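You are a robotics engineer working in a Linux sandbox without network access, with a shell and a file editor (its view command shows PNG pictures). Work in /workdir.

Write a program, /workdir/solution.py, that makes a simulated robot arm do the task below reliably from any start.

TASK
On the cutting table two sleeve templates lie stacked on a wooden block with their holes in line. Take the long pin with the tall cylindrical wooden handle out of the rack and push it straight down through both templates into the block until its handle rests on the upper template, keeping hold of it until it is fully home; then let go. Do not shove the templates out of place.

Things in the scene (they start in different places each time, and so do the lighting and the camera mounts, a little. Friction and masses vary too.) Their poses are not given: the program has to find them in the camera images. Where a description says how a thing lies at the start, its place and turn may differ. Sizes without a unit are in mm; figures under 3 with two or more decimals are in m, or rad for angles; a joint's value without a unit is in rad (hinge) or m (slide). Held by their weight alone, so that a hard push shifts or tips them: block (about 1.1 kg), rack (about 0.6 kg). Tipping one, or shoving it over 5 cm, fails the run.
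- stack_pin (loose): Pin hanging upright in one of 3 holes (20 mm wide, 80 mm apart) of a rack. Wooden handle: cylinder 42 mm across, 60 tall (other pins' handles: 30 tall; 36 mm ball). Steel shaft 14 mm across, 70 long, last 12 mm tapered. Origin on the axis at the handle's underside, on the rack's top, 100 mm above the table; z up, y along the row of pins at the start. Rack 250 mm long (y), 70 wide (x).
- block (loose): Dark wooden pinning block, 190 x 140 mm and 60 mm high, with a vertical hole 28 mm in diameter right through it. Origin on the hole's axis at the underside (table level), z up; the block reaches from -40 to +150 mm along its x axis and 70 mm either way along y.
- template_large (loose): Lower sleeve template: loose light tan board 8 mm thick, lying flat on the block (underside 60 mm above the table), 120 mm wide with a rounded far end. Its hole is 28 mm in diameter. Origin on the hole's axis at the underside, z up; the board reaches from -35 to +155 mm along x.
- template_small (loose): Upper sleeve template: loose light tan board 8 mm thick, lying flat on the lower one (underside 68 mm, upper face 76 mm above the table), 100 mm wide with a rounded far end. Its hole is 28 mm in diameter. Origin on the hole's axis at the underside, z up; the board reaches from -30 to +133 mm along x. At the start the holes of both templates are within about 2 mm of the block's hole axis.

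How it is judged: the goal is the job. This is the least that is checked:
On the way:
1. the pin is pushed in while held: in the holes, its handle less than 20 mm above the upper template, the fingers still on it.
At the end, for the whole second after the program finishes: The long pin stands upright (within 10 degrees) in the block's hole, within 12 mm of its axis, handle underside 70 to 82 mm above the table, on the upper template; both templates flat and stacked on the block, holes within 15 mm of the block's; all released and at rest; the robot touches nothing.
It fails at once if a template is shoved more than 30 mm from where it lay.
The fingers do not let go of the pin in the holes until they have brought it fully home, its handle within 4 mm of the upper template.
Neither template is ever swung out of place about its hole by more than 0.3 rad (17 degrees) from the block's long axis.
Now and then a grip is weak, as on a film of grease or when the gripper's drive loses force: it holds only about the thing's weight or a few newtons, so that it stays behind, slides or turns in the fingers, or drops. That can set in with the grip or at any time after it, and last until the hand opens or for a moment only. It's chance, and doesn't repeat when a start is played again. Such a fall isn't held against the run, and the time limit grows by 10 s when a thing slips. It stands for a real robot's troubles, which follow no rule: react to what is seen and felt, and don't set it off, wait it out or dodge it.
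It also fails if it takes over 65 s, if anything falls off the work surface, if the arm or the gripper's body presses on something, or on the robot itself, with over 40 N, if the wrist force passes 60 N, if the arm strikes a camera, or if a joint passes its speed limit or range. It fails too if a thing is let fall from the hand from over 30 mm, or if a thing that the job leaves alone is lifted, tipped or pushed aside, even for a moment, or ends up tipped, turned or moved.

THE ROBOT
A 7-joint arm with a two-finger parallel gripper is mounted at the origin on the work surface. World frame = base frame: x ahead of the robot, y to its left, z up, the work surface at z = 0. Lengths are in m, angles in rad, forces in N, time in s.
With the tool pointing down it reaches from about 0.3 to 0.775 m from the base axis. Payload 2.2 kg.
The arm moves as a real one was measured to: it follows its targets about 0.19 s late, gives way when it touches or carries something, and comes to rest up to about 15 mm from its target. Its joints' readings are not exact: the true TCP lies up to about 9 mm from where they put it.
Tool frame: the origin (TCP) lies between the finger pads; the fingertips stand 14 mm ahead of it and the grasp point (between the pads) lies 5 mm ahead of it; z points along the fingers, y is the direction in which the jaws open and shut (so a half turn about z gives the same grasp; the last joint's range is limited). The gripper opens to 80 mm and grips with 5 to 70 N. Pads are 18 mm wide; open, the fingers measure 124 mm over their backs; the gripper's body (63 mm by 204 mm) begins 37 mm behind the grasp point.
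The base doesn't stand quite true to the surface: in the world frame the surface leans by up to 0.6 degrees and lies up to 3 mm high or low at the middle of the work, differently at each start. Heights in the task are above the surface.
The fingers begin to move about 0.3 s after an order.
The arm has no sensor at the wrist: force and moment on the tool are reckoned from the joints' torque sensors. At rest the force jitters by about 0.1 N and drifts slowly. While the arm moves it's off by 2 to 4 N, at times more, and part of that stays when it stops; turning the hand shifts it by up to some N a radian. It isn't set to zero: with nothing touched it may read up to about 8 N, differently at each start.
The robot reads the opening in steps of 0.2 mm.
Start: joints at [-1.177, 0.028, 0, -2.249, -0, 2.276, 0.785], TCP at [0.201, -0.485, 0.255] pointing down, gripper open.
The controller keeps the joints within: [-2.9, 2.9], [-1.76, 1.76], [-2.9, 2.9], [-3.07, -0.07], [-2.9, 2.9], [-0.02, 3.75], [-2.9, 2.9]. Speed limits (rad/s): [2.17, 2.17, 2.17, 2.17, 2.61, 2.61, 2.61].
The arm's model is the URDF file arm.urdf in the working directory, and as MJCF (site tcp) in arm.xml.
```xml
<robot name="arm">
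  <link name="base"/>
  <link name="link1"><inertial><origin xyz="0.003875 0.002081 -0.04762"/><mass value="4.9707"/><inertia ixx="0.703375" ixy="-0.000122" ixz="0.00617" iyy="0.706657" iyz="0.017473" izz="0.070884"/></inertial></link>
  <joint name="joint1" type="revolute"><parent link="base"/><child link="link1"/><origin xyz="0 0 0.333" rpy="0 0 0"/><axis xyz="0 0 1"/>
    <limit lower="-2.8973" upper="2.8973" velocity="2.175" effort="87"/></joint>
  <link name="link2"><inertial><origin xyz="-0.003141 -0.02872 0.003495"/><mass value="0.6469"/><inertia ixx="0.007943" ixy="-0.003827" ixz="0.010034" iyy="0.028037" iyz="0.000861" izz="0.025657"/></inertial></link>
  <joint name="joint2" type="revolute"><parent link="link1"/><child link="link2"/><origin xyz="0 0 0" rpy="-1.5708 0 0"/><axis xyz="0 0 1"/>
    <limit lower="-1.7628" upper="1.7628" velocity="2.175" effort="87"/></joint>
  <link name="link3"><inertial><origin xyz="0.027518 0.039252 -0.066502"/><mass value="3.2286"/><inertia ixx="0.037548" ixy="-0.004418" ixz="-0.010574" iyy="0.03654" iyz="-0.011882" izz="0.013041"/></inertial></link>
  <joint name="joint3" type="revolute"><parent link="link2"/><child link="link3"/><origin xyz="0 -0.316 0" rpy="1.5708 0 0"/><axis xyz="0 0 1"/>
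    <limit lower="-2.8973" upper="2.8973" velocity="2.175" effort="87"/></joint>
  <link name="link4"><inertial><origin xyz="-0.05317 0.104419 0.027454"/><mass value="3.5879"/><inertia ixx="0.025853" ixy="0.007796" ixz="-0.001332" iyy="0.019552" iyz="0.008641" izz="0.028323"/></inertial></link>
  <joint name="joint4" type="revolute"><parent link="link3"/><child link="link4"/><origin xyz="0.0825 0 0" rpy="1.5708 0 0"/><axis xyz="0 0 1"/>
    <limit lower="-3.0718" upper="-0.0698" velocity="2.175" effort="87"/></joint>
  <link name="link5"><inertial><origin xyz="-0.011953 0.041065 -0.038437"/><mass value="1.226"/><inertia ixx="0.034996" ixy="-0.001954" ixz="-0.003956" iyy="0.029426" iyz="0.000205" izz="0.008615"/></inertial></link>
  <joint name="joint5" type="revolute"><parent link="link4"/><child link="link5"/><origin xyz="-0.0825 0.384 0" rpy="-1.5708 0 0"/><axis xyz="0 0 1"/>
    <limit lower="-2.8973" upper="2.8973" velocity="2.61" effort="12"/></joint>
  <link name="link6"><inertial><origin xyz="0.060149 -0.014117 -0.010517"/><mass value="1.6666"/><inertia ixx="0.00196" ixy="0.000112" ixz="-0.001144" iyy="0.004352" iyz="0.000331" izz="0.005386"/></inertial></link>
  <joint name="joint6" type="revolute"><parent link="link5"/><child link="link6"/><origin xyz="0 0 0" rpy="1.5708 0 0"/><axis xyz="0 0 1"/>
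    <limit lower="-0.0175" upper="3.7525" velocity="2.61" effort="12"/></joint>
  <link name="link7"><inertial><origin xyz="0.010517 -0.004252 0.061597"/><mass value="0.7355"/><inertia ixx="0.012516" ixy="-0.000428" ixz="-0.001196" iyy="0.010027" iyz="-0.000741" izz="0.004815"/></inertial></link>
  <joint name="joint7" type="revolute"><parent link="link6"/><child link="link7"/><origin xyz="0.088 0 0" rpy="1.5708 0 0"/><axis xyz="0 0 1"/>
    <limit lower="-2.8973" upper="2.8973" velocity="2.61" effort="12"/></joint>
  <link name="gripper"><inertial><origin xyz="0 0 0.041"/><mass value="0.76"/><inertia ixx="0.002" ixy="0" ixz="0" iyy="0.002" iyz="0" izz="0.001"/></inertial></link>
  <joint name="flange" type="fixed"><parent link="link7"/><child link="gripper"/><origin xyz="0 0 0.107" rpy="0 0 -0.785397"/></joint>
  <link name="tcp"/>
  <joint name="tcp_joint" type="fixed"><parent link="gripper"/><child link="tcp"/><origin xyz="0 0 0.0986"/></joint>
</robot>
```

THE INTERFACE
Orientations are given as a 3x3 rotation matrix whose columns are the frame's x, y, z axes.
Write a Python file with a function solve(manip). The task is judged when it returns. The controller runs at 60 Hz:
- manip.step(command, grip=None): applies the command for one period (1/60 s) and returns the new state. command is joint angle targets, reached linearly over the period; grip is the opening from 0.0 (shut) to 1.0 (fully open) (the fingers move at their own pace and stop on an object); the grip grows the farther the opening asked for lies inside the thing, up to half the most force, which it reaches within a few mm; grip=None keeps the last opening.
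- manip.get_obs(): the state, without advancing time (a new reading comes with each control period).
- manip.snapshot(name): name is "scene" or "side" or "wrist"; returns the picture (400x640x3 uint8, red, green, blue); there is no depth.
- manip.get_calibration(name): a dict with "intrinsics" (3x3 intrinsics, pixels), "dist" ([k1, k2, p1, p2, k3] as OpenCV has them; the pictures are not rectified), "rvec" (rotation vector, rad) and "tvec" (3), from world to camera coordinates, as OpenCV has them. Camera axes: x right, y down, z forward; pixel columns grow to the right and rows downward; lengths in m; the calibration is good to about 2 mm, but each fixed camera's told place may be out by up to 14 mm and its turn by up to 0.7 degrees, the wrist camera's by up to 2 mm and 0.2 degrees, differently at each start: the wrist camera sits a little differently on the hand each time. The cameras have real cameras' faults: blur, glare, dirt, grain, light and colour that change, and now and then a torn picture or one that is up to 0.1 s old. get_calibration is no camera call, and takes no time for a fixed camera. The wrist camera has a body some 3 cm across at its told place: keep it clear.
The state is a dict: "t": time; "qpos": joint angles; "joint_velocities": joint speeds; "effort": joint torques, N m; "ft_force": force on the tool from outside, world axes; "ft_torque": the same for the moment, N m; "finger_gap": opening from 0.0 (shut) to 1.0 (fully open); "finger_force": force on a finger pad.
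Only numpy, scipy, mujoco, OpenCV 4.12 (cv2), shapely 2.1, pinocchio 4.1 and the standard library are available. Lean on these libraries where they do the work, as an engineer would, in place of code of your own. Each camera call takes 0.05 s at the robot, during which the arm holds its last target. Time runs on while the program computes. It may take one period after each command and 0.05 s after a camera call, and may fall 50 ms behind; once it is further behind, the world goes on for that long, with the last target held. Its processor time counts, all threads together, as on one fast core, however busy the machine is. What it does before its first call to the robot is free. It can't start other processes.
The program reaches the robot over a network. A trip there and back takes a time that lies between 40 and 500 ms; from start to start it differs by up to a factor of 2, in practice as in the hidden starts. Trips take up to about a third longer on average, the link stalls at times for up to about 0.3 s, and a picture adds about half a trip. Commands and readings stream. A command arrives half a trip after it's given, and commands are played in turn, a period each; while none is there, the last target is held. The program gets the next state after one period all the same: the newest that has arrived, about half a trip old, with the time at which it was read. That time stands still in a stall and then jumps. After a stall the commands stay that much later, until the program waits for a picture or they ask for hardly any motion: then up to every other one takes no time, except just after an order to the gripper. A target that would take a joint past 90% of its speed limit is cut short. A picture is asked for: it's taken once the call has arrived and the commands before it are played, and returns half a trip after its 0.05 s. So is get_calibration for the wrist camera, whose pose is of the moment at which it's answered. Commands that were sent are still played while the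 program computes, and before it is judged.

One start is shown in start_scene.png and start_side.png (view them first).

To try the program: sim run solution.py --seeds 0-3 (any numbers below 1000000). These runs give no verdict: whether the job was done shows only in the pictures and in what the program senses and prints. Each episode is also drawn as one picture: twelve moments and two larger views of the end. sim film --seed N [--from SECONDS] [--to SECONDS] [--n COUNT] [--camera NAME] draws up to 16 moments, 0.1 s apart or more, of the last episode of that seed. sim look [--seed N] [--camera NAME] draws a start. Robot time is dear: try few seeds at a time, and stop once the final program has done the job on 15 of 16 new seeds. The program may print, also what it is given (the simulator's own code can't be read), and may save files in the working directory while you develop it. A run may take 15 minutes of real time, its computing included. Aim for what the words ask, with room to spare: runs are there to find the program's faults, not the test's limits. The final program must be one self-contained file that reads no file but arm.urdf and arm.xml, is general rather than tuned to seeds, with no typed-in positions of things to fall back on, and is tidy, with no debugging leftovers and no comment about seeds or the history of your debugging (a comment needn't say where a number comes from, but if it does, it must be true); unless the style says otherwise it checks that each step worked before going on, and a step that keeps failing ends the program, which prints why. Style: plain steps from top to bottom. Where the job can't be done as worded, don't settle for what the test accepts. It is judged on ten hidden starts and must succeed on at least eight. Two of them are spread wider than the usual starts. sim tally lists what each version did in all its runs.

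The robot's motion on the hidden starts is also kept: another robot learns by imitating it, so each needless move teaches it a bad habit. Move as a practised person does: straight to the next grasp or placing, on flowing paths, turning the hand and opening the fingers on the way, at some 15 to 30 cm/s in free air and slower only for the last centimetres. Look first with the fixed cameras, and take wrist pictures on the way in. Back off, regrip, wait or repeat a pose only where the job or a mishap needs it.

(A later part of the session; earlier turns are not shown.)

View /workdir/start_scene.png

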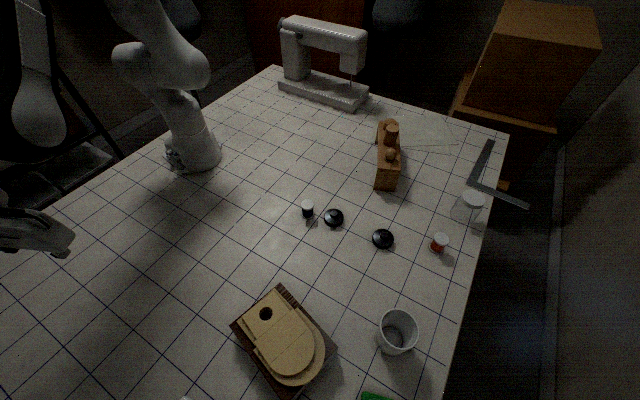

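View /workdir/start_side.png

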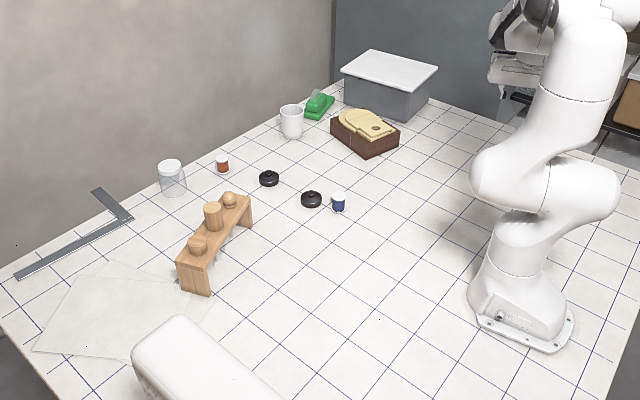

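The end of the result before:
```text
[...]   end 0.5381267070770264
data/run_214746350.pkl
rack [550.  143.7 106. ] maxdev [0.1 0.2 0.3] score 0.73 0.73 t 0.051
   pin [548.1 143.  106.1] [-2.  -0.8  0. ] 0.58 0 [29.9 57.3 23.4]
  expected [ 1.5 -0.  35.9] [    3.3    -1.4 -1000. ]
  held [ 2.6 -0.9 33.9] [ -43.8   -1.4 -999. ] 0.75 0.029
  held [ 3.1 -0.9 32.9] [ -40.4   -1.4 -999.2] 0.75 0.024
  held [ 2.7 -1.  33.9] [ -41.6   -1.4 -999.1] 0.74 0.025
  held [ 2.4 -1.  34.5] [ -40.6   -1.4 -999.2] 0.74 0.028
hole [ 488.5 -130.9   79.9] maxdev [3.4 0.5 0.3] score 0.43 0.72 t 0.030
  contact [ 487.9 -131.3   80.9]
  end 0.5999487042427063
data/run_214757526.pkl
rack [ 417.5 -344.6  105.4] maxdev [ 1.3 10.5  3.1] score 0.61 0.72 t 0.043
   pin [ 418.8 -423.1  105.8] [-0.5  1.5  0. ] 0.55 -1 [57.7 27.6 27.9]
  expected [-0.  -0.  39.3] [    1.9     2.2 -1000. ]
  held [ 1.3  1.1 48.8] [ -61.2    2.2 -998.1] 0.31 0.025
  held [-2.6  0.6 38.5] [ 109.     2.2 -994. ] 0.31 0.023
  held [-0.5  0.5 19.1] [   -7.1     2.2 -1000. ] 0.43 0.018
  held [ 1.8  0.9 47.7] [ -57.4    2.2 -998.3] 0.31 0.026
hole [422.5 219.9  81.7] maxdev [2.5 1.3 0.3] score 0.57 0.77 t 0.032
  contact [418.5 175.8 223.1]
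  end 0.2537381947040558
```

```bash
cd /workdir; python3 - <<'E'
s=open('dev/head.py').read()
a=s.index('def fit_rack');b=s.index('def fit_standing_pin')
s=s[:a]+'''def fit_rack(view, rack, slot, others):
    """The rack's pose from close by, with the tall handle taken to be in the given slot."""
    parts = RACK + [Solid(HANDLE[0].corners + slot * SLOT_PITCH * Y)]
    across, along = rack[:3, 0], rack[:3, 1]
    rack = frame(slot_pose(rack, slot)[:3, 3] + 0.004 * Z, rack[:3, :3])
    parts = [Solid(part.corners - slot * SLOT_PITCH * Y) for part in parts]
    rack, _ = fit(view, parts, rack, level_moves(0.030, 0.05), others, 0.007, (np.inf, 6))
    rack, _ = fit(view, parts, rack, [shift(0.035 * along), shift(0.004 * across)], others, 0.004, (np.inf,))
    others, rack = [*others, (HANDLE, rack)], slot_pose(rack, -slot)
    return fit(view, RACK, rack, level_moves(0.005, 0.03) + [depth_move(view, rack, 0.014)], others)


'''.replace('''    parts = RACK + [Solid(HANDLE[0].corners + slot * SLOT_PITCH * Y)]
''','''    parts = HANDLE + [Solid(part.corners - slot * SLOT_PITCH * Y) for part in RACK]
''').replace('''    parts = [Solid(part.corners - slot * SLOT_PITCH * Y) for part in parts]
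''','').replace("frame(slot_pose(rack, slot)[:3, 3] + 0.004 * Z, rack[:3, :3])","raised(slot_pose(rack, slot), 0.004)")+s[b:]
s=s.replace('''level_moves(0.030), others, 0.002, (np.inf, 4))
    block, block_score = fit(view, BLOCK, stack, level_moves(0.003, 0.07) + [depth_move(view, stack, 0.016)],
                             [*others, (TEMPLATES, stack)], 0.003)
''','''level_moves(0.030), others, 0.002, (np.inf,))
    stack, _ = fit(view, hole, stack, level_moves(0.009), others, 0.002, (np.inf,))
    covered = [*others, (TEMPLATES, stack)]
    block, _ = fit(view, BLOCK, stack, [spin(0.08 * Z), shift(0.003 * stack[:3, 1]), depth_move(view, stack, 0.016)],
                   covered, 0.003, (np.inf,))
    block, block_score = fit(view, BLOCK, block, level_moves(0.003, 0.03) + [depth_move(view, block, 0.006)],
                             covered, 0.003, (3, 0.7))
''')
open('dev/head.py','w').write(s)
E
OMP_NUM_THREADS=1 python3 dev/t4.py | grep -E "rack|hole"
cat > dev/tail.py <<'E'

# ------------------------------------------------------------------ searching the table with the fixed cameras

CELL = 0.006
GRID = np.stack(np.meshgrid(np.arange(0.15, 0.92, CELL), np.arange(-0.62, 0.62, CELL), indexing="ij"), -1)


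def grid_points(height):
    return np.dstack([GRID, np.full(GRID.shape[:2], height)])


def above_surroundings(layer):
    return layer - (cv2.medianBlur(np.clip(layer * 100 + 100, 0, 255).astype(np.uint8), 61) / np.float32(100) - 1)


def plan_view(view, height):
    """The picture laid out on a level plane: how light each cell of GRID is, and how much warmer
    (red to blue) and redder (red to green) than the table around it."""
    pixels = view.project(grid_points(height))
    red, green, blue = cv2.split(np.log(sum(view.sample(pixels + d) for d in itertools.product((-0.5, 0.5), repeat=2))))
    seen = view.inside(pixels)
    return (red + green) / 2, above_surroundings(red - blue) * seen, above_surroundings(red - green) * seen


def woodiness(warmth):
    return np.clip((warmth - 0.04) / 0.2, 0, 1)


def stencil(yaw, test, radius):
    """A kernel that averages the cells whose place (x, y), in a frame turned by yaw, passes the test."""
    a, b = np.meshgrid(*[np.arange(-radius, radius + 1) * CELL] * 2, indexing="ij")
    cells = test(a * np.cos(yaw) + b * np.sin(yaw), b * np.cos(yaw) - a * np.sin(yaw))
    return (cells / cells.sum()).astype(np.float32)


def rack_stencil(yaw):
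    """The rack's top against the table around it."""
    def top(x, y, rim=0.0):
        return (abs(x) < 0.035 + rim) & (abs(y) < 0.125 + rim)

    return stencil(yaw, top, 27) - 0.6 * stencil(yaw, lambda x, y: top(x, y, 0.025) & ~top(x, y, 0.004), 27)


def stack_stencils(yaw):
    """About the middle of the block: its whole top, and the light boards against the dark rim and hole."""
    def top(x, y):
        return (abs(x) < 0.095) & (abs(y) < 0.070)

    def boards(x, y, rim):
        return (x > -0.090 - rim) & (np.hypot(np.maximum(x - 0.040, 0), y) < 0.057 + rim)

    def hole(x, y, rim):
        return np.hypot(x + 0.055, y) < HOLE_R + rim

    return stencil(yaw, top, 20), (stencil(yaw, lambda x, y: boards(x, y, -0.008) & ~hole(x, y, 0.005), 20)
                                   - 0.7 * stencil(yaw, lambda x, y: top(x, y) & ~boards(x, y, 0), 20)
                                   - 0.3 * stencil(yaw, lambda x, y: hole(x, y, -0.002), 20))


RACK_STENCILS = {yaw: rack_stencil(yaw) for yaw in np.radians(np.arange(-90, 90, 7.5))}
STACK_STENCILS = {yaw: stack_stencils(yaw) for yaw in np.radians(np.arange(-180, 180, 10))}


def agreed(maps):
    """The cameras' score maps added up, with slack for their calibration errors."""
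    return sum(cv2.dilate(m, np.ones((5, 5), np.uint8)) + 0.1 * m for m in maps)


def best_place(maps_by_yaw, height):
    totals = np.array([agreed(maps) for maps in maps_by_yaw.values()])
    k, i, j = np.unravel_index(totals.argmax(), totals.shape)
    return frame([*GRID[i, j], height], turn(list(maps_by_yaw)[k] * Z))


def fit_in_each(views, parts, T):
    return [fit(view, parts, T, level_moves(0.027, 0.16), spacing=0.008, ranges=(np.inf, 2.5)) for view in views]


def mean_pose(fits):
    """The mean of the fits that are good, or None."""
    poses = [T for T, score in fits if score > 0.5]
    if poses:
        return frame(np.mean(poses, 0)[:3, 3], Rotation.from_matrix(np.array(poses)[:, :3, :3]).mean().as_matrix())
    return None


def find_stack(views):
    plans = [(light, woodiness(warmth)) for light, warmth, _ in (plan_view(view, STACK_TOP - BOARDS / 2) for view in views)]
    wood = {yaw: [cv2.filter2D(wood, -1, top) for _, wood in plans]
            for yaw, (top, _) in STACK_STENCILS.items()}
    maps = {yaw: [np.clip(cv2.filter2D(light, -1, boards), -0.2, 0.6) * w for (light, _), w in zip(plans, wood[yaw])]
            for yaw, (_, boards) in STACK_STENCILS.items()}
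    return fit_in_each(views, STACK, best_place(maps, STACK_TOP) @ frame(-0.055 * X))


def find_rack(views, stack_fits):
    woods = []
    for view, (stack, _) in zip(views, stack_fits):
        rays = apply(stack, BLOCK[0].corners) - view.eye
        behind = view.eye + rays * (RACK_TOP - view.eye[2]) / rays[:, 2:]
        block = cv2.convexHull(np.int32((behind[:, :2] - GRID[0, 0])[:, ::-1] / CELL + 0.5))
        woods.append(cv2.fillConvexPoly(woodiness(plan_view(view, RACK_TOP)[1]), block, 0.2))
    maps = {yaw: [cv2.filter2D(wood, -1, kernel) for wood in woods] for yaw, kernel in RACK_STENCILS.items()}
    return fit_in_each(views, RACK, best_place(maps, RACK_TOP))


def find_new_wood(views, scene):
    """Where a handle-sized patch of wood has appeared since the start, on the table or on the templates.
    Returns the point of the surface below it, or None."""
    best, place = 0.16, None
    x, y, _ = np.moveaxis(apply(np.linalg.inv(scene.stack), grid_points(0)), 2, 0)
    on_stack = (x > -0.03) & (x < 0.15) & (abs(y) < 0.06)
    patch = stencil(0, lambda x, y: np.hypot(x, y) < HANDLE_R, 4)
    for surface, cells in ((0, ~on_stack), (STACK_TOP, on_stack)):
        maps = []
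        for now, start in zip(views, scene.views):
            (_, *colours), (_, *before) = plan_view(now, surface + 0.025), plan_view(start, surface + 0.025)
            gain = sum(weight * (a - np.maximum(b, 0)) for weight, a, b in zip((0.4, 1), colours, before))
            maps.append(cv2.filter2D(np.clip(gain, -0.05, 0.25), -1, patch))
        total = cv2.blur(agreed(maps), (3, 3)) * cells
        if total.max() > best:
            best, place = total.max(), np.r_[GRID[np.unravel_index(total.argmax(), total.shape)], surface]
    return place


LYING_PITCH = np.arctan2(HANDLE_R - 0.002, SHAFT_L)  # a fallen pin rests on its tip and the handle's lower rim


def fit_fallen_pin(view, pin, others, reach):
    """A lying pin's pose, searched for within `reach` of the given one."""
    middle = frame(HANDLE_H / 2 * Z)
    pin, _ = fit(view, CENTRED_PIN, pin @ middle, level_moves(reach, 0.25), others, 0.004, (np.inf, 5))
    moves = level_moves(0.004, 0.06) + [depth_move(view, pin, 0.008), spin(0.06 * unit(np.cross(Z, pin[:3, 2])))]
    pin, score = fit(view, CENTRED_PIN, pin, moves, others, 0.003, (np.inf, 2, 0.7))
    return pin @ np.linalg.inv(middle), score


CENTRED_PIN = [Solid(part.corners - HANDLE_H / 2 * Z) for part in PIN]


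def find_fallen_pin(view, place, others):
    """The pose of a pin whose handle lies near the given point of a surface, whichever way it points."""
    fits = []
    for yaw, pitch in itertools.product(np.arange(16) * np.pi / 8, (LYING_PITCH, 0)):
        height = HANDLE_R * np.cos(pitch) + HANDLE_H / 2 * np.sin(pitch) + 0.004
        T = frame(place + height * Z, turn(yaw * Z) @ turn((np.pi / 2 - pitch) * Y))
        fits.append(fit(view, CENTRED_PIN, T, level_moves(0.035), others, 0.005, (np.inf,)))
    fits.sort(key=lambda f: -f[1])
    return max((fit_fallen_pin(view, T @ frame(-HANDLE_H / 2 * Z), others, 0.008) for T, _ in fits[:6]), key=lambda f: f[1])


# ------------------------------------------------------------------ the arm

DT = 1 / 60
MODEL = mujoco.MjModel.from_xml_path("arm.xml")
DATA = mujoco.MjData(MODEL)
LOW, HIGH = MODEL.jnt_range.T
FULL_OPENING = 0.080

# The servo as fitted to recorded motion: springs and dampers at the joints and at the flange,
# dry friction, and a steady torque it needs beyond its own gravity compensation.
JOINT_STIFFNESS = np.array([40, 30, 50, 25, 35, 25, 10.0])
JOINT_DAMPING = np.array([5.3, 6.5, 6.4, 5.4, 2.7, 2.3, 1.2])
FLANGE_STIFFNESS, FLANGE_DAMPING = np.repeat([400, 17.5], 3), np.repeat([37, 2.4], 3)
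FRICTION = np.array([0.74, 0.93, 0.79, 0.68, 0.85, 0.85, 0.34])
SAG = np.array([0, -1.6, 0.2, 0.95, 0, 0.05, 0])


def hand_pose(q):
    DATA.qpos[:] = q
    mujoco.mj_kinematics(MODEL, DATA)
    return frame(DATA.site_xpos[0], DATA.site_xmat[0].reshape(3, 3))


def jacobian(q, point):
    """Of a point given in the hand's frame."""
    J, point = np.zeros((6, 7)), apply(hand_pose(q), point)
    mujoco.mj_comPos(MODEL, DATA)
    mujoco.mj_jac(MODEL, DATA, J[:3], J[3:], point, MODEL.nbody - 1)
    return J


def nearby_joints(T, q):
    """Joints for a pose close to that of q; the elbow is swung as little as possible."""
    willing = np.array([1, 1, 0.05, 1, 1, 1, 1])
    for _ in range(4):
        J = jacobian(q, np.zeros(3))
        q = q + willing * (J.T @ np.linalg.solve((J * willing) @ J.T + 1e-5 * np.eye(6), pose_error(T, hand_pose(q))))
    return q


def distant_joints(T, q):
    """Joints well inside their ranges for any pose, or None."""
    low, high = LOW + 0.25, HIGH - 0.25
    for last in (q[6], -2.0, 2.0):
        first = np.clip(np.r_[np.arctan2(T[1, 3], T[0, 3]), 0.3, 0, -2.1, 0, 2.4, last], low + 0.01, high - 0.01)
        found = least_squares(lambda x: np.r_[pose_error(T, hand_pose(x)), 0.003 * (x - first)], first,
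                              lambda x: np.vstack([-jacobian(x, np.zeros(3)), 0.003 * np.eye(7)]),
                              bounds=(low, high), max_nfev=20)
        if np.abs(found.fun[:6]).max() < 0.002:
            return found.x
    return None


def route(q, legs, blend):
    """Joint angles for each period along the legs, with corners and changes of speed spread over `blend`
    seconds. A leg is (pose, m/s) for a straight line or (joint angles, rad/s) for a swing."""
    times, knots = [0.0], [q]
    for goal, speed in legs:
        if goal.ndim == 1:
            times.append(times[-1] + np.abs(goal - knots[-1]).max() / speed + DT)
            knots.append(goal)
            continue
        start = hand_pose(knots[-1])
        change = pose_error(goal, start)
        length, angle = np.linalg.norm(change[:3]), np.linalg.norm(change[3:])
        count = int(max(length / 0.015, angle / 0.1)) + 1
        for u in np.arange(1, count + 1) / count:
            q = nearby_joints(frame(start[:3, 3] + u * change[:3], turn(u * change[3:]) @ start[:3, :3]), knots[-1])
            times.append(times[-1] + max(length / speed / count, np.abs(q - knots[-1]).max() / 1.4, 1e-4))
            knots.append(q)
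        if np.abs(pose_error(goal, hand_pose(q))).max() > 0.003 or (knots < LOW + 0.03).any() or (knots > HIGH - 0.03).any():
            raise Failure("a place that the hand must go to is out of its reach")
    window = np.hanning(int(blend / DT) + 2)[1:-1]
    ticks = np.arange(1 - len(window), times[-1] / DT + len(window) + 1) * DT
    return np.array([np.convolve(np.interp(ticks, times, joint), window / window.sum(), "valid")
                     for joint in np.transpose(knots)]).T


class Robot:
    def __init__(self, manip):
        self.manip = manip
        self.wrist = manip.get_calibration("wrist")
        self.state = manip.get_obs()
        self.q, self.speed = np.array(self.state["qpos"]), np.zeros(7)
        self.mount = np.linalg.inv(self.pose()) @ camera_pose(self.wrist)
        self.opening, self.load = FULL_OPENING, 0.0
        self.delay = np.inf  # from an order to the news of its effect; a camera call takes about as long
        self.planned = deque([self.q], maxlen=45)
        self.heading, self.sliding, self.steady, self.trim = np.zeros((4, 7))

    def pose(self):
        return hand_pose(self.state["qpos"])

    def target(self):
        return hand_pose(self.q)

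    def gap(self):
        return FULL_OPENING * self.state["finger_gap"]

    def fingers(self):
        """The fingers as things that stand in front of others in a wrist picture."""
        half = self.gap() / 2
        return [([box(-0.011, 0.011, side * half, side * (half + 0.02), -0.04, 0.014) for side in (-1, 1)], self.pose())]

    def look(self, name):
        if name == "wrist":
            self.wait(0.12)  # a picture may be 0.1 s old
        asked = self.manip.get_obs()["t"]
        picture = self.manip.snapshot(name)
        self.state = self.manip.get_obs()
        self.delay = min(self.delay, max(self.state["t"] - asked, 0.2))
        if name == "wrist":
            return View(picture, self.wrist, self.pose() @ self.mount)
        calibration = self.manip.get_calibration(name)
        return View(picture, calibration, camera_pose(calibration))

    def step(self, q, free=False):
        """Orders the target that makes the servo follow q without lag or sag. In slow, free motion
        the remaining distance from the planned path is trimmed away."""
        speed = (q - self.q) / DT
        J = jacobian(q, -0.09 * Z)
        stiffness = np.diag(JOINT_STIFFNESS) + J.T @ (FLANGE_STIFFNESS[:, None] * J)
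        inertia = np.zeros(7)
        mujoco.mj_makeM(MODEL, DATA)
        mujoco.mj_mulM(MODEL, DATA, inertia, (speed - self.speed) / DT)
        self.heading += (np.sign(speed) - self.heading) * (1 - np.exp(-np.abs(speed) * DT / 4e-4))
        self.sliding += 0.25 * (self.heading - self.sliding)
        self.steady += 0.1 * (SAG + self.load * J[2] - self.steady)
        if free and np.abs(speed).max() < 0.35:
            errors = np.array(self.planned) - self.state["qpos"]
            nearest = errors[np.linalg.norm(errors @ (J.T * [1, 1, 1, 0.2, 0.2, 0.2]), axis=1).argmin()]
            self.trim = np.clip(self.trim + 1.2 * DT * stiffness @ nearest, -1.5, 1.5)
        torque = (inertia + JOINT_DAMPING * speed + J.T @ (FLANGE_DAMPING * (J @ speed))
                  + FRICTION * self.sliding + self.steady + self.trim)
        self.q, self.speed = q, speed
        self.planned.append(q)
        order = np.clip(q + np.linalg.solve(stiffness, torque), LOW + 0.01, HIGH - 0.01)
        self.state = self.manip.step(order, self.opening / FULL_OPENING)

    def move(self, legs, stop=lambda: False, blend=0.45, free=True, opening_at_end=None):
        """Follows the legs, braking along them once stop() is true; returns whether it got to the end.
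        The fingers, which are slow to start, are ordered to `opening_at_end` just before arrival."""
        path = route(self.q, legs, blend)
        at, pace, stopping = 0.0, 1.0, False
        while at < len(path) - 1 and pace > 0:
            stopping = stopping or stop()
            pace -= stopping / 12
            at = min(at + max(pace, 0), len(path) - 1)
            if opening_at_end and not stopping and (len(path) - at) * DT < 0.4:
                self.opening = opening_at_end
            i = min(int(at), len(path) - 2)
            self.step(path[i] + (at - i) * (path[i + 1] - path[i]), free and not stopping)
        return not stopping

    def wait(self, seconds, until=lambda: False):
        for _ in range(round(seconds / DT)):
            if until():
                break
            self.step(self.q)
        return until()

    def settle(self):
        """Waits until the readings show the arm at rest after the last order."""
        then = self.state["t"] + self.delay
        self.wait(2, lambda: self.state["t"] > then and np.abs(self.state["joint_velocities"]).max() < 0.015)


# ------------------------------------------------------------------ the steps of the job

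FAST = 0.27
OPEN, SHUT = 0.066, 0.034  # finger openings about the handle
GRIP_HEIGHT = 0.040        # of the TCP above the handle's underside
PIN_WEIGHT = 1.3
FIRM = 20                  # N on a pad
DOWN = np.diag([1.0, -1.0, -1.0])
TRIES = 3


def pin_lost(robot):
    return robot.gap() < 2 * HANDLE_R - 0.004


def grip_weak(robot):
    return robot.state["finger_force"] < FIRM


def level_distance(A, B):
    return np.linalg.norm((A - B)[:2, 3])


def upright(hand):
    return hand[2, 2] < -0.95


def survey(robot):
    """Finds the stack, the rack and the long pin's slot with the fixed cameras."""
    for _ in range(TRIES):
        views = [robot.look("scene"), robot.look("side")]
        stack_fits = find_stack(views)
        rack_fits = find_rack(views, stack_fits)
        stack, rack = mean_pose(stack_fits), mean_pose(rack_fits)
        if stack is not None and rack is not None:
            tall = np.mean([tallness(view, T) for view, (T, score) in zip(views, rack_fits) if score > 0.5], 0)
            return SimpleNamespace(stack=stack, rack=rack, tall=tall, slot=tall.argmax() - 1, views=views, home=robot.q)
    raise Failure("the fixed cameras do not show the block and the rack")


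def go_above(robot, T, R):
    """Brings the open hand to where the wrist camera sees a pin standing at T."""
    robot.opening = OPEN
    goal = frame(T[:3, 3] + 0.115 * Z, R)
    robot.move([(goal, FAST)], blend=0.6)


def locate_in_rack(robot, scene):
    """Goes to the long pin's slot and returns the pin's exact pose, or None if it is not in the rack."""
    go_above(robot, slot_pose(scene.rack, scene.slot), scene.rack[:3, :3] @ DOWN)
    for _ in range(TRIES):
        view, fingers = robot.look("wrist"), robot.fingers()
        rack, score = fit_rack(view, scene.rack, scene.slot, fingers)
        if score < 0.55:
            continue
        scene.rack = rack
        tall = tallness(view, rack, fingers)
        slot = (scene.tall + tall).argmax() - 1
        if slot != scene.slot:
            scene.slot = slot
            go_above(robot, slot_pose(rack, slot), rack[:3, :3] @ DOWN)
            continue
        pin, score = fit_standing_pin(view, slot_pose(rack, slot), fingers)
        if score > 0.42 and tall[slot + 1] > 0.40:
            return pin
    return None


def locate_in_hole(robot, scene):
    """The pose of the pin if the wrist camera, from where it is, shows it home in the hole; else None."""
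    for _ in range(2):
        pin, score = fit_standing_pin(robot.look("wrist"), scene.stack, robot.fingers(), 0.012)
        if score > 0.42:
            return pin
    return None


def standing_grasp(robot, pin):
    return frame(pin[:3, 3] + GRIP_HEIGHT * Z, robot.target()[:3, :3])


def take(robot, hand):
    """Moves in along the fingers to the given pose and closes them firmly on the handle."""
    start = robot.target()
    before = min(0.045, 0.7 * np.linalg.norm((hand - start)[:3, 3]))
    robot.move([(hand @ frame(-before * Z), 0.17), (hand @ frame(-0.015 * Z), 0.13), (hand, 0.07)],
               blend=0.35, opening_at_end=SHUT)
    for _ in range(TRIES):
        robot.wait(2, lambda: robot.gap() < 2 * HANDLE_R + 0.001)
        robot.wait(0.3, lambda: not grip_weak(robot))
        if pin_lost(robot):
            raise Slipped("the fingers closed on nothing")
        if not grip_weak(robot):
            return
        print("the grip is weak: gripping again")
        open_fingers(robot)
        robot.opening = SHUT
    raise Failure("the fingers do not grip firmly")


def open_fingers(robot):
    robot.opening, robot.load = OPEN, 0.0
    if not robot.wait(2, lambda: robot.gap() > 2 * HANDLE_R + 0.005):
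        raise Failure("the fingers do not open")


def carry_from_rack(robot, scene):
    """Draws the pin straight out and carries it, clear of the other pins, to just above the hole."""
    grasp = robot.target()
    R = grasp[:3, :3]
    clear = raised(grasp, SHAFT_L + 0.060)
    # Stopping a little short lets the wrist camera see the hole beyond the pin's tip.
    hover = frame(scene.stack[:3, 3] + (GRIP_HEIGHT + SHAFT_L + 0.042) * Z - 0.010 * R[:, 0], R)
    over = frame([*(hover[:2, 3] + 0.05 * unit((clear - hover)[:2, 3])), clear[2, 3]], R)

    def in_slot():
        return robot.target()[2, 3] < grasp[2, 3] + SHAFT_L + 0.010

    robot.load = PIN_WEIGHT
    if robot.move([(raised(grasp, SHAFT_L), 0.16), (clear, 0.22), (over, FAST), (hover, 0.18)],
                  stop=lambda: pin_lost(robot) or (grip_weak(robot) and in_slot())):
        return
    if not pin_lost(robot):
        # A weak grip would drop the pin on the way: it goes back into its slot.
        robot.move([(grasp, 0.10)], stop=lambda: pin_lost(robot) or pushed(robot, scene.rest_force, 10), free=False)
    raise Slipped("the grip gave way")


def pushed(robot, rest_force, limit):
    return np.linalg.norm(robot.state["ft_force"] - rest_force) > limit


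def aim(robot, scene, held):
    """Sees the pin in the hand and the hole in one wrist picture; returns the hand's pose with the pin home."""
    for _ in range(TRIES + 1):
        view, hand, fingers = robot.look("wrist"), robot.pose(), robot.fingers()
        if pin_lost(robot):
            raise Slipped("the pin dropped above the hole")
        seen, pin_score = fit_held_pin(view, hand, held, fingers)
        pin = hand @ seen
        stack, hole_score = fit_hole(view, scene.stack, fingers + [(PIN, pin)])
        if pin_score > 0.45 and hole_score > 0.55:
            scene.stack = stack
            return frame(stack[:3, 3], turn(np.cross(pin[:3, 2], Z)) @ pin[:3, :3]) @ np.linalg.inv(seen)
    raise Failure("the wrist camera does not show the hole and the pin clearly")


PRESS = 0.007  # how far past home the hand is sent; the soft arm turns this into some 4 N


def insert(robot, scene, held):
    """Pushes the pin straight down the hole until the handle meets the upper template."""
    for _ in range(TRIES):
        home = aim(robot, scene, held)
        hover, rest_force = robot.target(), robot.state["ft_force"].copy()
        entry = min(SHAFT_L + 0.016, hover[2, 3] - home[2, 3])
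        robot.move([(raised(home, entry), 0.10), (raised(home, SHAFT_L - 0.012), 0.07), (raised(home, 0.012), 0.12),
                    (raised(home, -PRESS), 0.04)], stop=lambda: pin_lost(robot) or pushed(robot, rest_force, 9), blend=0.3)
        robot.settle()
        if pin_lost(robot):
            raise Slipped("the pin slid out of the fingers on its way in")
        if robot.pose()[2, 3] < home[2, 3] + SHAFT_L / 2:
            return
        print("the tip met something: aiming again")
        robot.move([(raised(robot.target(), hover[2, 3] - robot.target()[2, 3]), 0.12), (hover, 0.10)], free=False)
    raise Failure("the pin does not go into the hole")


def press_home(robot):
    """Makes sure the handle rests on the template: the hand must be held up short of its target."""
    for _ in range(7):
        if pin_lost(robot):
            raise Slipped("the pin slid out of the fingers in the hole")
        if robot.pose()[2, 3] - robot.target()[2, 3] > PRESS / 2:
            return
        robot.move([(raised(robot.target(), -PRESS), 0.04)], blend=0.2, free=False)
        robot.settle()
    raise Failure("the handle does not come to rest on the template")


def let_go(robot):
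    """Opens the fingers, easing off the push meanwhile, and lifts them clear of the handle."""
    robot.opening, robot.load = OPEN, 0.0
    held_up = robot.pose()[2, 3] - robot.target()[2, 3]
    robot.move([(raised(robot.target(), held_up - 0.002), 0.05)], blend=0.2, free=False)
    open_fingers(robot)
    robot.move([(raised(robot.target(), 0.075), 0.2)], blend=0.4)


# ------------------------------------------------------------------ after a slip

def hand_points(robot):
    """Points on the outside of the hand, the wrist camera and the wrist, in the hand's frame."""
    body = itertools.product((-0.032, 0.032), np.linspace(-0.102, 0.102, 9), (-0.032, -0.1))
    tips = itertools.product((-0.009, 0.009), (-0.048, 0.048), (0.014, -0.01))
    wrist = itertools.product((-0.05, 0.05), (-0.05, 0.05), (-0.13, -0.2))
    camera = robot.mount[:3, 3] + 0.02 * np.vstack([np.eye(3), -np.eye(3)])
    return np.vstack([*body, *tips, *wrist, camera])


def clearance(robot, scene, hands):
    """The least distance of the hand, at any of these poses, from the table, the stack and the rack with its pins."""
    points = np.vstack([apply(hand, hand_points(robot)) for hand in hands])
    things = [(box(-0.04, 0.155, -0.07, 0.07, -STACK_TOP, 0), scene.stack),
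              (box(-0.035, 0.035, -0.125, 0.125, -RACK_TOP, 0.04), scene.rack)]
    return min(points[:, 2].min(), *(part.distance(apply(np.linalg.inv(T), points)).min() for part, T in things))


def swing_is_clear(robot, scene, start, end):
    """Whether a swing keeps the hand and a pin in it above everything on the table and the arm off the cameras."""
    points = np.vstack([hand_points(robot), [0.07, 0, 0.09]])
    for q in np.linspace(start, end, 12):
        if apply(hand_pose(q), points)[:, 2].min() < 0.155:
            return False
        if min(np.linalg.norm(DATA.xpos - view.eye, axis=1).min() for view in scene.views) < 0.2:
            return False
    return True


SWING_HEIGHT = 0.30


def at_swing_height(T):
    return raised(T, SWING_HEIGHT - T[2, 3])


def swing_to(robot, scene, choices, stop=lambda: False):
    """Goes up, over and down to the start of one of several straight approaches, each given as (start, end):
    of those that are in reach and clear, the one nearest the present posture. Returns its index."""
    up = at_swing_height(robot.target())
    here = route(robot.q, [(up, FAST)], 0.1)[-1]
    options = []
    for i, (start, end) in enumerate(choices):
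        if clearance(robot, scene, [start, end]) < 0.006:
            continue
        q = distant_joints(at_swing_height(start), here)
        if q is not None:
            options.append((np.linalg.norm(q - here), i, q))
    for _, i, q in sorted(options):
        try:
            route(q, [(T, FAST) for T in choices[i]], 0.1)
        except Failure:
            continue
        if swing_is_clear(robot, scene, here, q):
            robot.move([(up, 0.22), (q, 1.0), (choices[i][0], 0.2)], stop, blend=0.55)
            return i
    raise Failure("the hand has no clear way to the fallen pin, or with it to the hole")


def slanted_grasp(pin, angle):
    """The hand across a lying handle, its fingers at `angle` to the pin and the camera on the upper side."""
    tipward = -pin[:3, 2]
    jaws = unit(np.cross(tipward, Z))
    R = turn(-angle * jaws) @ np.c_[np.cross(jaws, tipward), jaws, tipward]
    return frame(apply(pin, 0.033 * Z) - 0.005 * R[:, 2], R)


def locate_fallen(robot, scene):
    """Finds the pin lying down and goes to it. Returns its pose and a grasp slanted enough to stand it up again."""
    for attempt in range(TRIES):
        place = find_new_wood([robot.look("scene"), robot.look("side")], scene)
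        if place is None:
            robot.move([(at_swing_height(robot.target()), FAST), (scene.home, 0.8)])  # the arm may hide it
            continue
        R = robot.target()[:3, :3]
        above = frame([*place[:2], max(0.19, place[2] + 0.16)], R)
        if upright(robot.target()):
            robot.move([(raised(above, max(0, robot.target()[2, 3] - above[2, 3])), FAST), (above, 0.2)])
        else:
            above[:3, :3] = turn(np.arctan2(place[1], place[0]) * Z) @ DOWN
            swing_to(robot, scene, [(above, above)])
        pin, score = find_fallen_pin(robot.look("wrist"), place, robot.fingers())
        if score < 0.45:
            continue
        angles = np.radians([44, 38, 32])
        grasps = [slanted_grasp(pin, angle) for angle in angles]
        angle = angles[swing_to(robot, scene, [(hand @ frame(-0.075 * Z), hand) for hand in grasps])]
        pin, score = fit_fallen_pin(robot.look("wrist"), pin, robot.fingers(), 0.015)
        if score > 0.45:
            return pin, slanted_grasp(pin, angle)
    raise Failure("the fallen pin is nowhere to be seen")


def carry_fallen(robot, scene, held):
    """Lifts the pin and stands it upright above the hole, the hand leaning whichever way is free."""
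    choices = []
    for yaw in np.arange(12) * np.pi / 6:
        home = frame(scene.stack[:3, 3], turn(yaw * Z)) @ np.linalg.inv(held)
        choices.append((raised(home, SHAFT_L + 0.032), home))
    robot.load = PIN_WEIGHT
    swing_to(robot, scene, choices, stop=lambda: pin_lost(robot))
    if pin_lost(robot):
        raise Slipped("the pin dropped on the way to the hole")


def locate_again(robot, scene):
    """Finds the pin after a slip. Returns where it is, its pose and the grasp for it."""
    open_fingers(robot)
    hand = robot.target()
    if level_distance(hand, slot_pose(scene.rack, scene.slot)) < 0.04 and upright(hand):
        pin = locate_in_rack(robot, scene)
        if pin is not None:
            return "rack", pin, standing_grasp(robot, pin)
    elif level_distance(hand, scene.stack) < 0.05:
        go_above(robot, scene.stack, hand[:3, :3])
        pin = locate_in_hole(robot, scene)
        if pin is not None:
            return "hole", pin, standing_grasp(robot, pin)
    return ("fallen", *locate_fallen(robot, scene))


# ------------------------------------------------------------------ the job

def do_job(robot):
    scene = survey(robot)
    pin = locate_in_rack(robot, scene)
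    if pin is None:
        raise Failure("the wrist camera does not show the long pin in the rack")
    where, hand = "rack", standing_grasp(robot, pin)

    for _ in range(TRIES + 1):
        try:
            take(robot, hand)
            held = np.linalg.inv(robot.pose()) @ pin
            scene.rest_force = robot.state["ft_force"].copy()
            if where == "rack":
                carry_from_rack(robot, scene)
            elif where == "fallen":
                carry_fallen(robot, scene, held)
            if where != "hole":
                insert(robot, scene, held)
            press_home(robot)
            let_go(robot)
            if locate_in_hole(robot, scene) is None:
                raise Failure("the pin was pressed home, but the last picture does not show it standing in the hole")
            return
        except Slipped as how:
            print(f"{how}: looking for the pin")
            where, pin, hand = locate_again(robot, scene)
    raise Failure("the pin keeps slipping")


def solve(manip):
    try:
        do_job(Robot(manip))
        print("done: the pin stands home in the block")
    except Failure as why:
        print(f"stopped: {why}")
E
sed -i 's/^from collections import deque/from collections import deque\nfrom types import SimpleNamespace/' dev/head.py
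cat dev/head.py dev/tail.py > solution.py
cat > dev/rec.py <<'E'


# ---- development recorder
import pickle as _pk, time as _tm
np.set_printoptions(precision=1,suppress=True,linewidth=200)
_solve=solve; _REC={'log':[],'pics':[],'fits':[]}; _R=[]
def _wrap(name,draw):
    f=globals()[name]
    def g(*a,**k):
        out=f(*a,**k)
        if name=='tallness': print('   tall',out*100)
        else:
            T=out[0] if name!='fit_held_pin' else a[1]@out[0]
            _REC['fits'].append((a[0]._id,draw,a[1],T,out[1]))
            print('  ',name,'%.2f'%out[1],out[0][:3,3]*1e3, (out[0]-a[1])[:3,3]*1e3 if name in('fit_rack','fit_hole','fit_standing_pin','fit_fallen_pin') else out[0][:3,2]*1e3)
        return out
    globals()[name]=g
for _n,_d in dict(fit_rack='RACK',fit_standing_pin='HANDLE',fit_hole='STACK',fit_held_pin='PIN',find_fallen_pin='PIN',fit_fallen_pin='PIN',tallness='').items(): _wrap(_n,_d)
def _stage(name):
    f=globals()[name]
    def g(r,*a,**k):
        out=f(r,*a,**k); print('%5.1f'%r.state['t'],name,'err',(r.pose()-r.target())[:3,3]*1e3,'F',r.state['ft_force']); return out
    globals()[name]=g
for _n in ['survey','take','insert','press_home','swing_to']: _stage(_n)
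_look=Robot.look
def _l(self,name):
    v=_look(self,name); v._id=len(_REC['pics'])
    _REC['pics'].append(dict(name=name,picture=v.picture,K=v.K,pose=v.pose,state=self.state,step=len(_REC['log']))); return v
Robot.look=_l
_step=Robot.step
def _s(self,q,*a,**k):
    _step(self,q,*a,**k); _REC['log'].append((q,self.state,self.opening,self.trim.copy(),self.manip.last))
    if '_inject' in globals(): _inject(self)
Robot.step=_s
class _P:
    force=None
    def __init__(s,m): s.m=m
    def __getattr__(s,n): return getattr(s.m,n)
    def step(s,c,g=None): s.last=c; return s.m.step(c,g if s.force is None else s.force)
def solve(m):
    try: _solve(_P(m))
    finally:
        n='data/run_%d.pkl'%(_tm.time()*1000%1e9); print(n); _pk.dump(_REC,open(n,'wb'))
E
cat > dev/go.sh <<'E'
cd /workdir; cp solution.py dev/cur.py; cat solution.py dev/rec.py $2 > dev/run.py; sim run dev/run.py --seeds $1
E
mkdir -p data/old; mv data/run_* data/old/; sed -i 's#data/run_#data/old/run_#' dev/t4.py
cat > dev/t1.py <<'E'
import sys;sys.path.insert(0,'.')
from solution import *
import pickle,glob,time
np.set_printoptions(precision=2,suppress=True,linewidth=200)
def yaw(T): return np.degrees(np.arctan2(T[1,0],T[0,0]))
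for f in sorted(glob.glob('data/cap_*')+glob.glob('data/p1_*')):
    d=pickle.load(open(f,'rb'));t=time.process_time()
    V=[View(d[c][0],d[c+'_cal'],camera_pose(d[c+'_cal'])) for c in['scene','side']]
    s=find_stack(V);r=find_rack(V,s);e=[tallness(v,T) for v,(T,_) in zip(V,r)];t=time.process_time()-t
    print('%.2f'%t,*['%s %4.0f %.2f |'%(T[:2,3]*100,yaw(T),sc) for T,sc in s+r],*e)
E
OMP_NUM_THREADS=1 python3 dev/t1.py
```

```text
rack [ 552.6 -150.8  107.7] maxdev [0.3 0.4 0.3] score 0.78 0.78 t 0.051
rack [ 552.6 -150.6  107.7] maxdev [0.2 0.2 0.2] score 0.74 0.75 t 0.055
hole [477.4 192.6  82.4] maxdev [0.2 0.2 0.4] score 0.76 0.76 t 0.020
rack [471.6 174.8 103.5] maxdev [0.1 0.3 0.6] score 0.70 0.70 t 0.042
rack [471.4 174.7 102.9] maxdev [0.2 0.4 0.9] score 0.66 0.67 t 0.042
hole [ 605.2 -228.    85. ] maxdev [2.9 0.1 8. ] score 0.58 0.74 t 0.021
rack [503.5 124.3 103.5] maxdev [0.2 0.5 1.5] score 0.73 0.74 t 0.042
rack [503.3 124.3 103.7] maxdev [0.2 0.4 0.8] score 0.72 0.72 t 0.041
hole [ 473.1 -166.9   79.6] maxdev [0.3 0.2 0.8] score 0.74 0.75 t 0.020
rack [ 642.7 -181.7  108.5] maxdev [0.2 0.5 0.6] score 0.73 0.73 t 0.042
hole [619.8 220.1  85.9] maxdev [0.2 0.1 0.4] score 0.74 0.74 t 0.020
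rack [550.  143.8 106. ] maxdev [0.1 0.2 0.2] score 0.73 0.74 t 0.046
hole [ 488.6 -130.9   80. ] maxdev [0.2 0.2 0.4] score 0.71 0.73 t 0.021
rack [ 417.6 -344.6  105.5] maxdev [0.4 0.3 1.4] score 0.71 0.72 t 0.042
hole [422.5 219.8  81.7] maxdev [0.2 0.1 0.4] score 0.77 0.78 t 0.021
0.27 [39.39 19.73]  -15 0.70 | [41.37 19.99]  -14 0.67 | [ 45.   -26.86]  -21 0.84 | [ 45.92 -25.72]  -22 0.71 | [0.47 0.75 0.46] [0.44 0.71 0.29]
0.28 [54.77 16.68]  -18 0.59 | [53.68 16.6 ]  -17 0.63 | [ 52.08 -25.81]  -19 0.82 | [ 50.85 -23.37]  -18 0.67 | [0.73 0.39 0.57] [0.71 0.47 0.25]
0.27 [ 58.03 -28.85]    3 0.72 | [ 58.78 -30.5 ]    3 0.58 | [53.76 24.83]   -4 0.84 | [54.19 25.44]   -5 0.71 | [0.54 0.83 0.37] [0.75 0.81 0.38]
0.26 [ 55.89 -14.52]   15 0.71 | [ 54.44 -13.88]   15 0.62 | [47.16 12.68]   -7 0.79 | [46.12 12.73]   -6 0.70 | [0.77 0.45 0.29] [0.69 0.59 0.32]
0.26 [ 51.09 -32.28]   -7 0.76 | [ 50.36 -30.32]   -6 0.59 | [59.4  22.66]  -30 0.84 | [59.4 23.2]  -32 0.74 | [0.44 0.49 0.83] [0.52 0.41 0.7 ]
0.26 [ 40.82 -19.64]  -10 0.70 | [ 42.   -19.06]   -9 0.61 | [55.2 28.6]   21 0.88 | [55.87 28.57]   22 0.74 | [0.75 0.76 0.86] [0.28 0.43 0.74]
0.26 [64.95 20.08]  -14 0.71 | [64.76 19.84]  -14 0.65 | [ 50.23 -22.06]   10 0.83 | [ 50.24 -21.39]    9 0.77 | [0.46 0.51 0.87] [0.46 0.46 0.68]
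0.26 [55.84 24.1 ]   -4 0.68 | [57.22 22.47]   -5 0.56 | [ 58.06 -10.94]    8 0.85 | [ 58.87 -12.28]    8 0.73 | [0.51 0.71 0.5 ] [0.34 0.7  0.42]
0.27 [ 55.59 -14.8 ]    9 0.71 | [ 54.51 -11.05]   10 0.56 | [61.34 22.75]   19 0.85 | [60.65 24.06]   20 0.73 | [0.76 0.76 0.24] [0.61 0.39 0.35]
0.26 [51.46 13.18]   10 0.72 | [49.43 12.72]    9 0.63 | [ 46.65 -25.84]  -17 0.79 | [ 44.95 -27.78]  -16 0.68 | [0.78 0.4  0.39] [0.78 0.46 0.28]
0.26 [65.01 31.19]  -14 0.67 | [63.35 31.08]  -13 0.56 | [ 47.04 -14.03]   -2 0.82 | [ 45.93 -12.5 ]   -1 0.72 | [0.8  0.48 0.38] [0.75 0.42 0.44]
0.26 [46.51 11.23]  -14 0.77 | [49.06 12.58]  -16 0.66 | [ 40.15 -30.7 ]  -13 0.84 | [ 42.42 -29.88]  -12 0.68 | [0.4  0.45 0.84] [0.35 0.44 0.77]
0.27 [ 55.24 -20.84]  -10 0.64 | [ 56.32 -20.84]  -10 0.58 | [59.59 23.91]  -19 0.75 | [59.49 25.68]  -19 0.69 | [0.34 0.65 0.3 ] [0.63 0.82 0.37]
0.27 [47.07 17.35]  -13 0.67 | [45.56 19.05]  -16 0.63 | [ 60.14 -12.57]    6 0.86 | [ 58.65 -10.5 ]    6 0.66 | [0.66 0.49 0.58] [0.8  0.57 0.4 ]
0.28 [ 45.62 -13.02]   14 0.71 | [ 47.39 -13.68]   14 0.65 | [53.81 23.57]   33 0.82 | [55.08 22.97]   33 0.77 | [0.58 0.77 0.46] [0.43 0.83 0.52]
0.28 [57.91 -8.54]   -9 0.68 | [57.08 -8.32]   -8 0.61 | [53.34 35.6 ]  -27 0.80 | [52.61 34.95]  -27 0.75 | [0.84 0.53 0.32] [0.75 0.32 0.33]
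0.28 [46.66 20.56]  -14 0.64 | [44.82 20.12]  -14 0.63 | [ 54.38 -14.12]  -30 0.76 | [ 52.32 -12.8 ]  -30 0.73 | [0.4  0.74 0.44] [0.32 0.78 0.39]
0.27 [ 60.48 -22.31]    1 0.77 | [ 62.32 -22.82]    1 0.62 | [46.1  18.25]   34 0.90 | [47.34 17.8 ]   34 0.80 | [0.77 0.69 0.3 ] [0.79 0.63 0.61]
0.27 [ 45.86 -15.38]    5 0.70 | [ 45.72 -15.11]    6 0.61 | [49.2  13.12]   -9 0.84 | [48.9  13.21]   -9 0.68 | [0.42 0.46 0.81] [0.63 0.47 0.79]
```

```bash
cd /workdir; python3 - <<'E'
s=open('solution.py').read()
s=s.replace('''        stack, hole_score = fit_hole(view, scene.stack, fingers + [(PIN, pin)])
''','''        in_front = fingers + [(PIN, pin)]
        rough, _ = fit_hole(view, scene.stack, in_front, 0.030)
        stack, hole_score = fit_hole(view, rough, in_front, 0.012)
''')
s=s.replace("def fit_hole(view, stack, others):","def fit_hole(view, stack, others, reach):")
s=s.replace("stack, _ = fit(view, hole, raised(stack, 0.004), level_moves(0.030)","stack, _ = fit(view, hole, stack, level_moves(reach)")
s=s.replace("raised(slot_pose(rack, slot), 0.004)","slot_pose(rack, slot)")
s=s.replace("if score > 0.5]","if score > 0.48]").replace("if score > 0.5], 0)","if score > 0.48], 0)")
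s=s.replace('''            return SimpleNamespace(stack=stack, rack=rack,''','''            return SimpleNamespace(stack=raised(stack, DROOP), rack=raised(rack, DROOP),''')
s=s.replace("PIN_WEIGHT = 1.3\n","DROOP = 0.005              # the hand hangs about this much lower than the joints tell\nPIN_WEIGHT = 1.3\n")
open('solution.py','w').write(s)
E
bash dev/go.sh 25-28
```

```text
seed 25: ran (15.18 s, 0.53 s of it while the program computed)
  peaks (forces smoothed over 0.04 s; joint_speed as a share of its limit): {'wrist_N': 6.47, 'joint_speed': 0.38}
  printed:
       tall [72.5 43.8 46.4]
       tall [77.6 44.1 54. ]
      1.0 survey err [ 0.  0. -0.] F [ 1.7 -3.5 -1.7]
       fit_rack 0.71 [ 417.7 -344.6  106.1] [ 3.1 -0.7  1.1]
       tall [57.4 27.9 28.7]
       fit_standing_pin 0.55 [ 418.9 -423.1  106.1] [-0.5  1.5  0. ]
      5.0 take err [ 0.5  0.4 -0.1] F [-0.1 -2.3  2.5]
       fit_held_pin 0.68 [ 1.6  0.1 34. ] [  60.3    2.6 -998.2]
       fit_hole 0.75 [423.1 219.8  82.3] [6.7 3.8 1.3]
       fit_hole 0.75 [423.1 219.8  81.9] [-0.   0.1 -0.4]
     11.7 insert err [ 2.   1.3 10.9] F [-0.4 -4.7  7.5]
     11.7 press_home err [ 2.   1.3 10.9] F [-0.4 -4.7  7.5]
       fit_standing_pin 0.65 [423.8 220.   81.9] [0.7 0.2 0. ]
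    done: the pin stands home in the block
    data/run_215307888.pkl
seed 26: ran (14.8 s, 0.53 s of it while the program computed)
  peaks (forces smoothed over 0.04 s; joint_speed as a share of its limit): {'wrist_N': 5.35, 'joint_speed': 0.37}
  printed:
       tall [69.1 61.4 61.9]
       tall [76.8 24.4 47.2]
      0.7 survey err [-0. -0.  0.] F [ 1.5 -1.7 -0.5]
       fit_rack 0.67 [ 632.2 -340.3  104.5] [  0.1 -20.5  -0.5]
       tall [48.3 22.2 12.9]
       fit_standing_pin 0.42 [ 587.9 -405.3  104.5] [-0.8  2.1  0. ]
      5.2 take err [-0.2 -0.5 -0.4] F [ 2.6  0.  -0.7]
       fit_held_pin 0.59 [ 1.9  0.8 37.2] [ -11.5    1.5 -999.9]
       fit_hole 0.78 [636.2 178.4  79.8] [  8.5 -10.4  -1.2]
       fit_hole 0.78 [636.2 178.5  79.8] [-0.1  0.1 -0. ]
     11.6 insert err [ 1.2 -0.6  7.7] F [ 2.1 -1.4 -0.1]
     11.6 press_home err [ 1.2 -0.6  7.7] F [ 2.1 -1.4 -0.1]
       fit_standing_pin 0.50 [637.5 177.4  79.8] [ 1.3 -1.   0. ]
    done: the pin stands home in the block
    data/run_215307153.pkl
seed 27: ran (15.13 s, 0.55 s of it while the program computed)
  peaks (forces smoothed over 0.04 s; joint_speed as a share of its limit): {'wrist_N': 4.69, 'joint_speed': 0.38}
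  printed:
       tall [63.  67.3 30.3]
       tall [29.  80.7 53.4]
      0.7 survey err [ 0.  0. -0.] F [-0.5 -1.9  0.9]
       fit_rack 0.70 [663.8 168.7 109.8] [ 10.6 -12.    4.8]
       tall [27.7 48.2 25.8]
       fit_standing_pin 0.48 [662.  169.4 109.8] [-1.8  0.6  0. ]
      6.5 take err [ 0.  -0.5 -0.8] F [-1.6  1.5  2.2]
       fit_held_pin 0.64 [-1.5  1.5 42.5] [ -49.8   -0.5 -998.8]
       fit_hole 0.78 [ 517.1 -216.4   82.3] [  9.2 -15.4   1.3]
       fit_hole 0.78 [ 517.  -216.4   82.4] [-0.1  0.   0.1]
     12.0 insert err [ 0.6 -0.2  3.6] F [-1.6  0.6  1.6]
     12.0 press_home err [ 0.6 -0.2  3.6] F [-1.6  0.6  1.6]
       fit_standing_pin 0.57 [ 519.8 -218.    82.4] [ 2.8 -1.7  0. ]
    done: the pin stands home in the block
    data/run_215307585.pkl
seed 28: ran (15.02 s, 0.53 s of it while the program computed)
  peaks (forces smoothed over 0.04 s; joint_speed as a share of its limit): {'wrist_N': 5.01, 'joint_speed': 0.38}
  printed:
       tall [44.6 45.4 76.2]
       tall [41.5 58.8 39.9]
      1.0 survey err [-0. -0.  0.] F [-2.8  0.8  4.1]
       fit_rack 0.64 [ 485.7 -120.7  108.7] [  3.9 -10.7   3.7]
       tall [16.7 29.5 48. ]
       fit_standing_pin 0.50 [440.6 -53.  108.7] [-0.6  1.2  0. ]
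      5.9 take err [-0.1 -0.2 -0. ] F [-2.5  3.4  6.9]
       fit_held_pin 0.52 [-0.7 -0.1 43.4] [ -25.2    0.1 -999.7]
       fit_hole 0.67 [639.6 288.8  86.7] [ 11.4 -13.3   5.7]
       fit_hole 0.64 [639.3 288.3  85. ] [-0.3 -0.5 -1.7]
     11.6 insert err [0.9 0.3 6.7] F [-4.8  3.2  7.6]
     11.6 press_home err [0.9 0.3 6.7] F [-4.8  3.2  7.6]
       fit_standing_pin 0.54 [640.8 288.4  85. ] [1.6 0.1 0. ]
    done: the pin stands home in the block
    data/run_215308631.pkl
seed 25 drawn, picture: /workdir/pics/film_26_25.png
seed 26 drawn, picture: /workdir/pics/film_26_26.png
seed 27 drawn, picture: /workdir/pics/film_26_27.png
seed 28 drawn, picture: /workdir/pics/film_26_28.png
4 run
```

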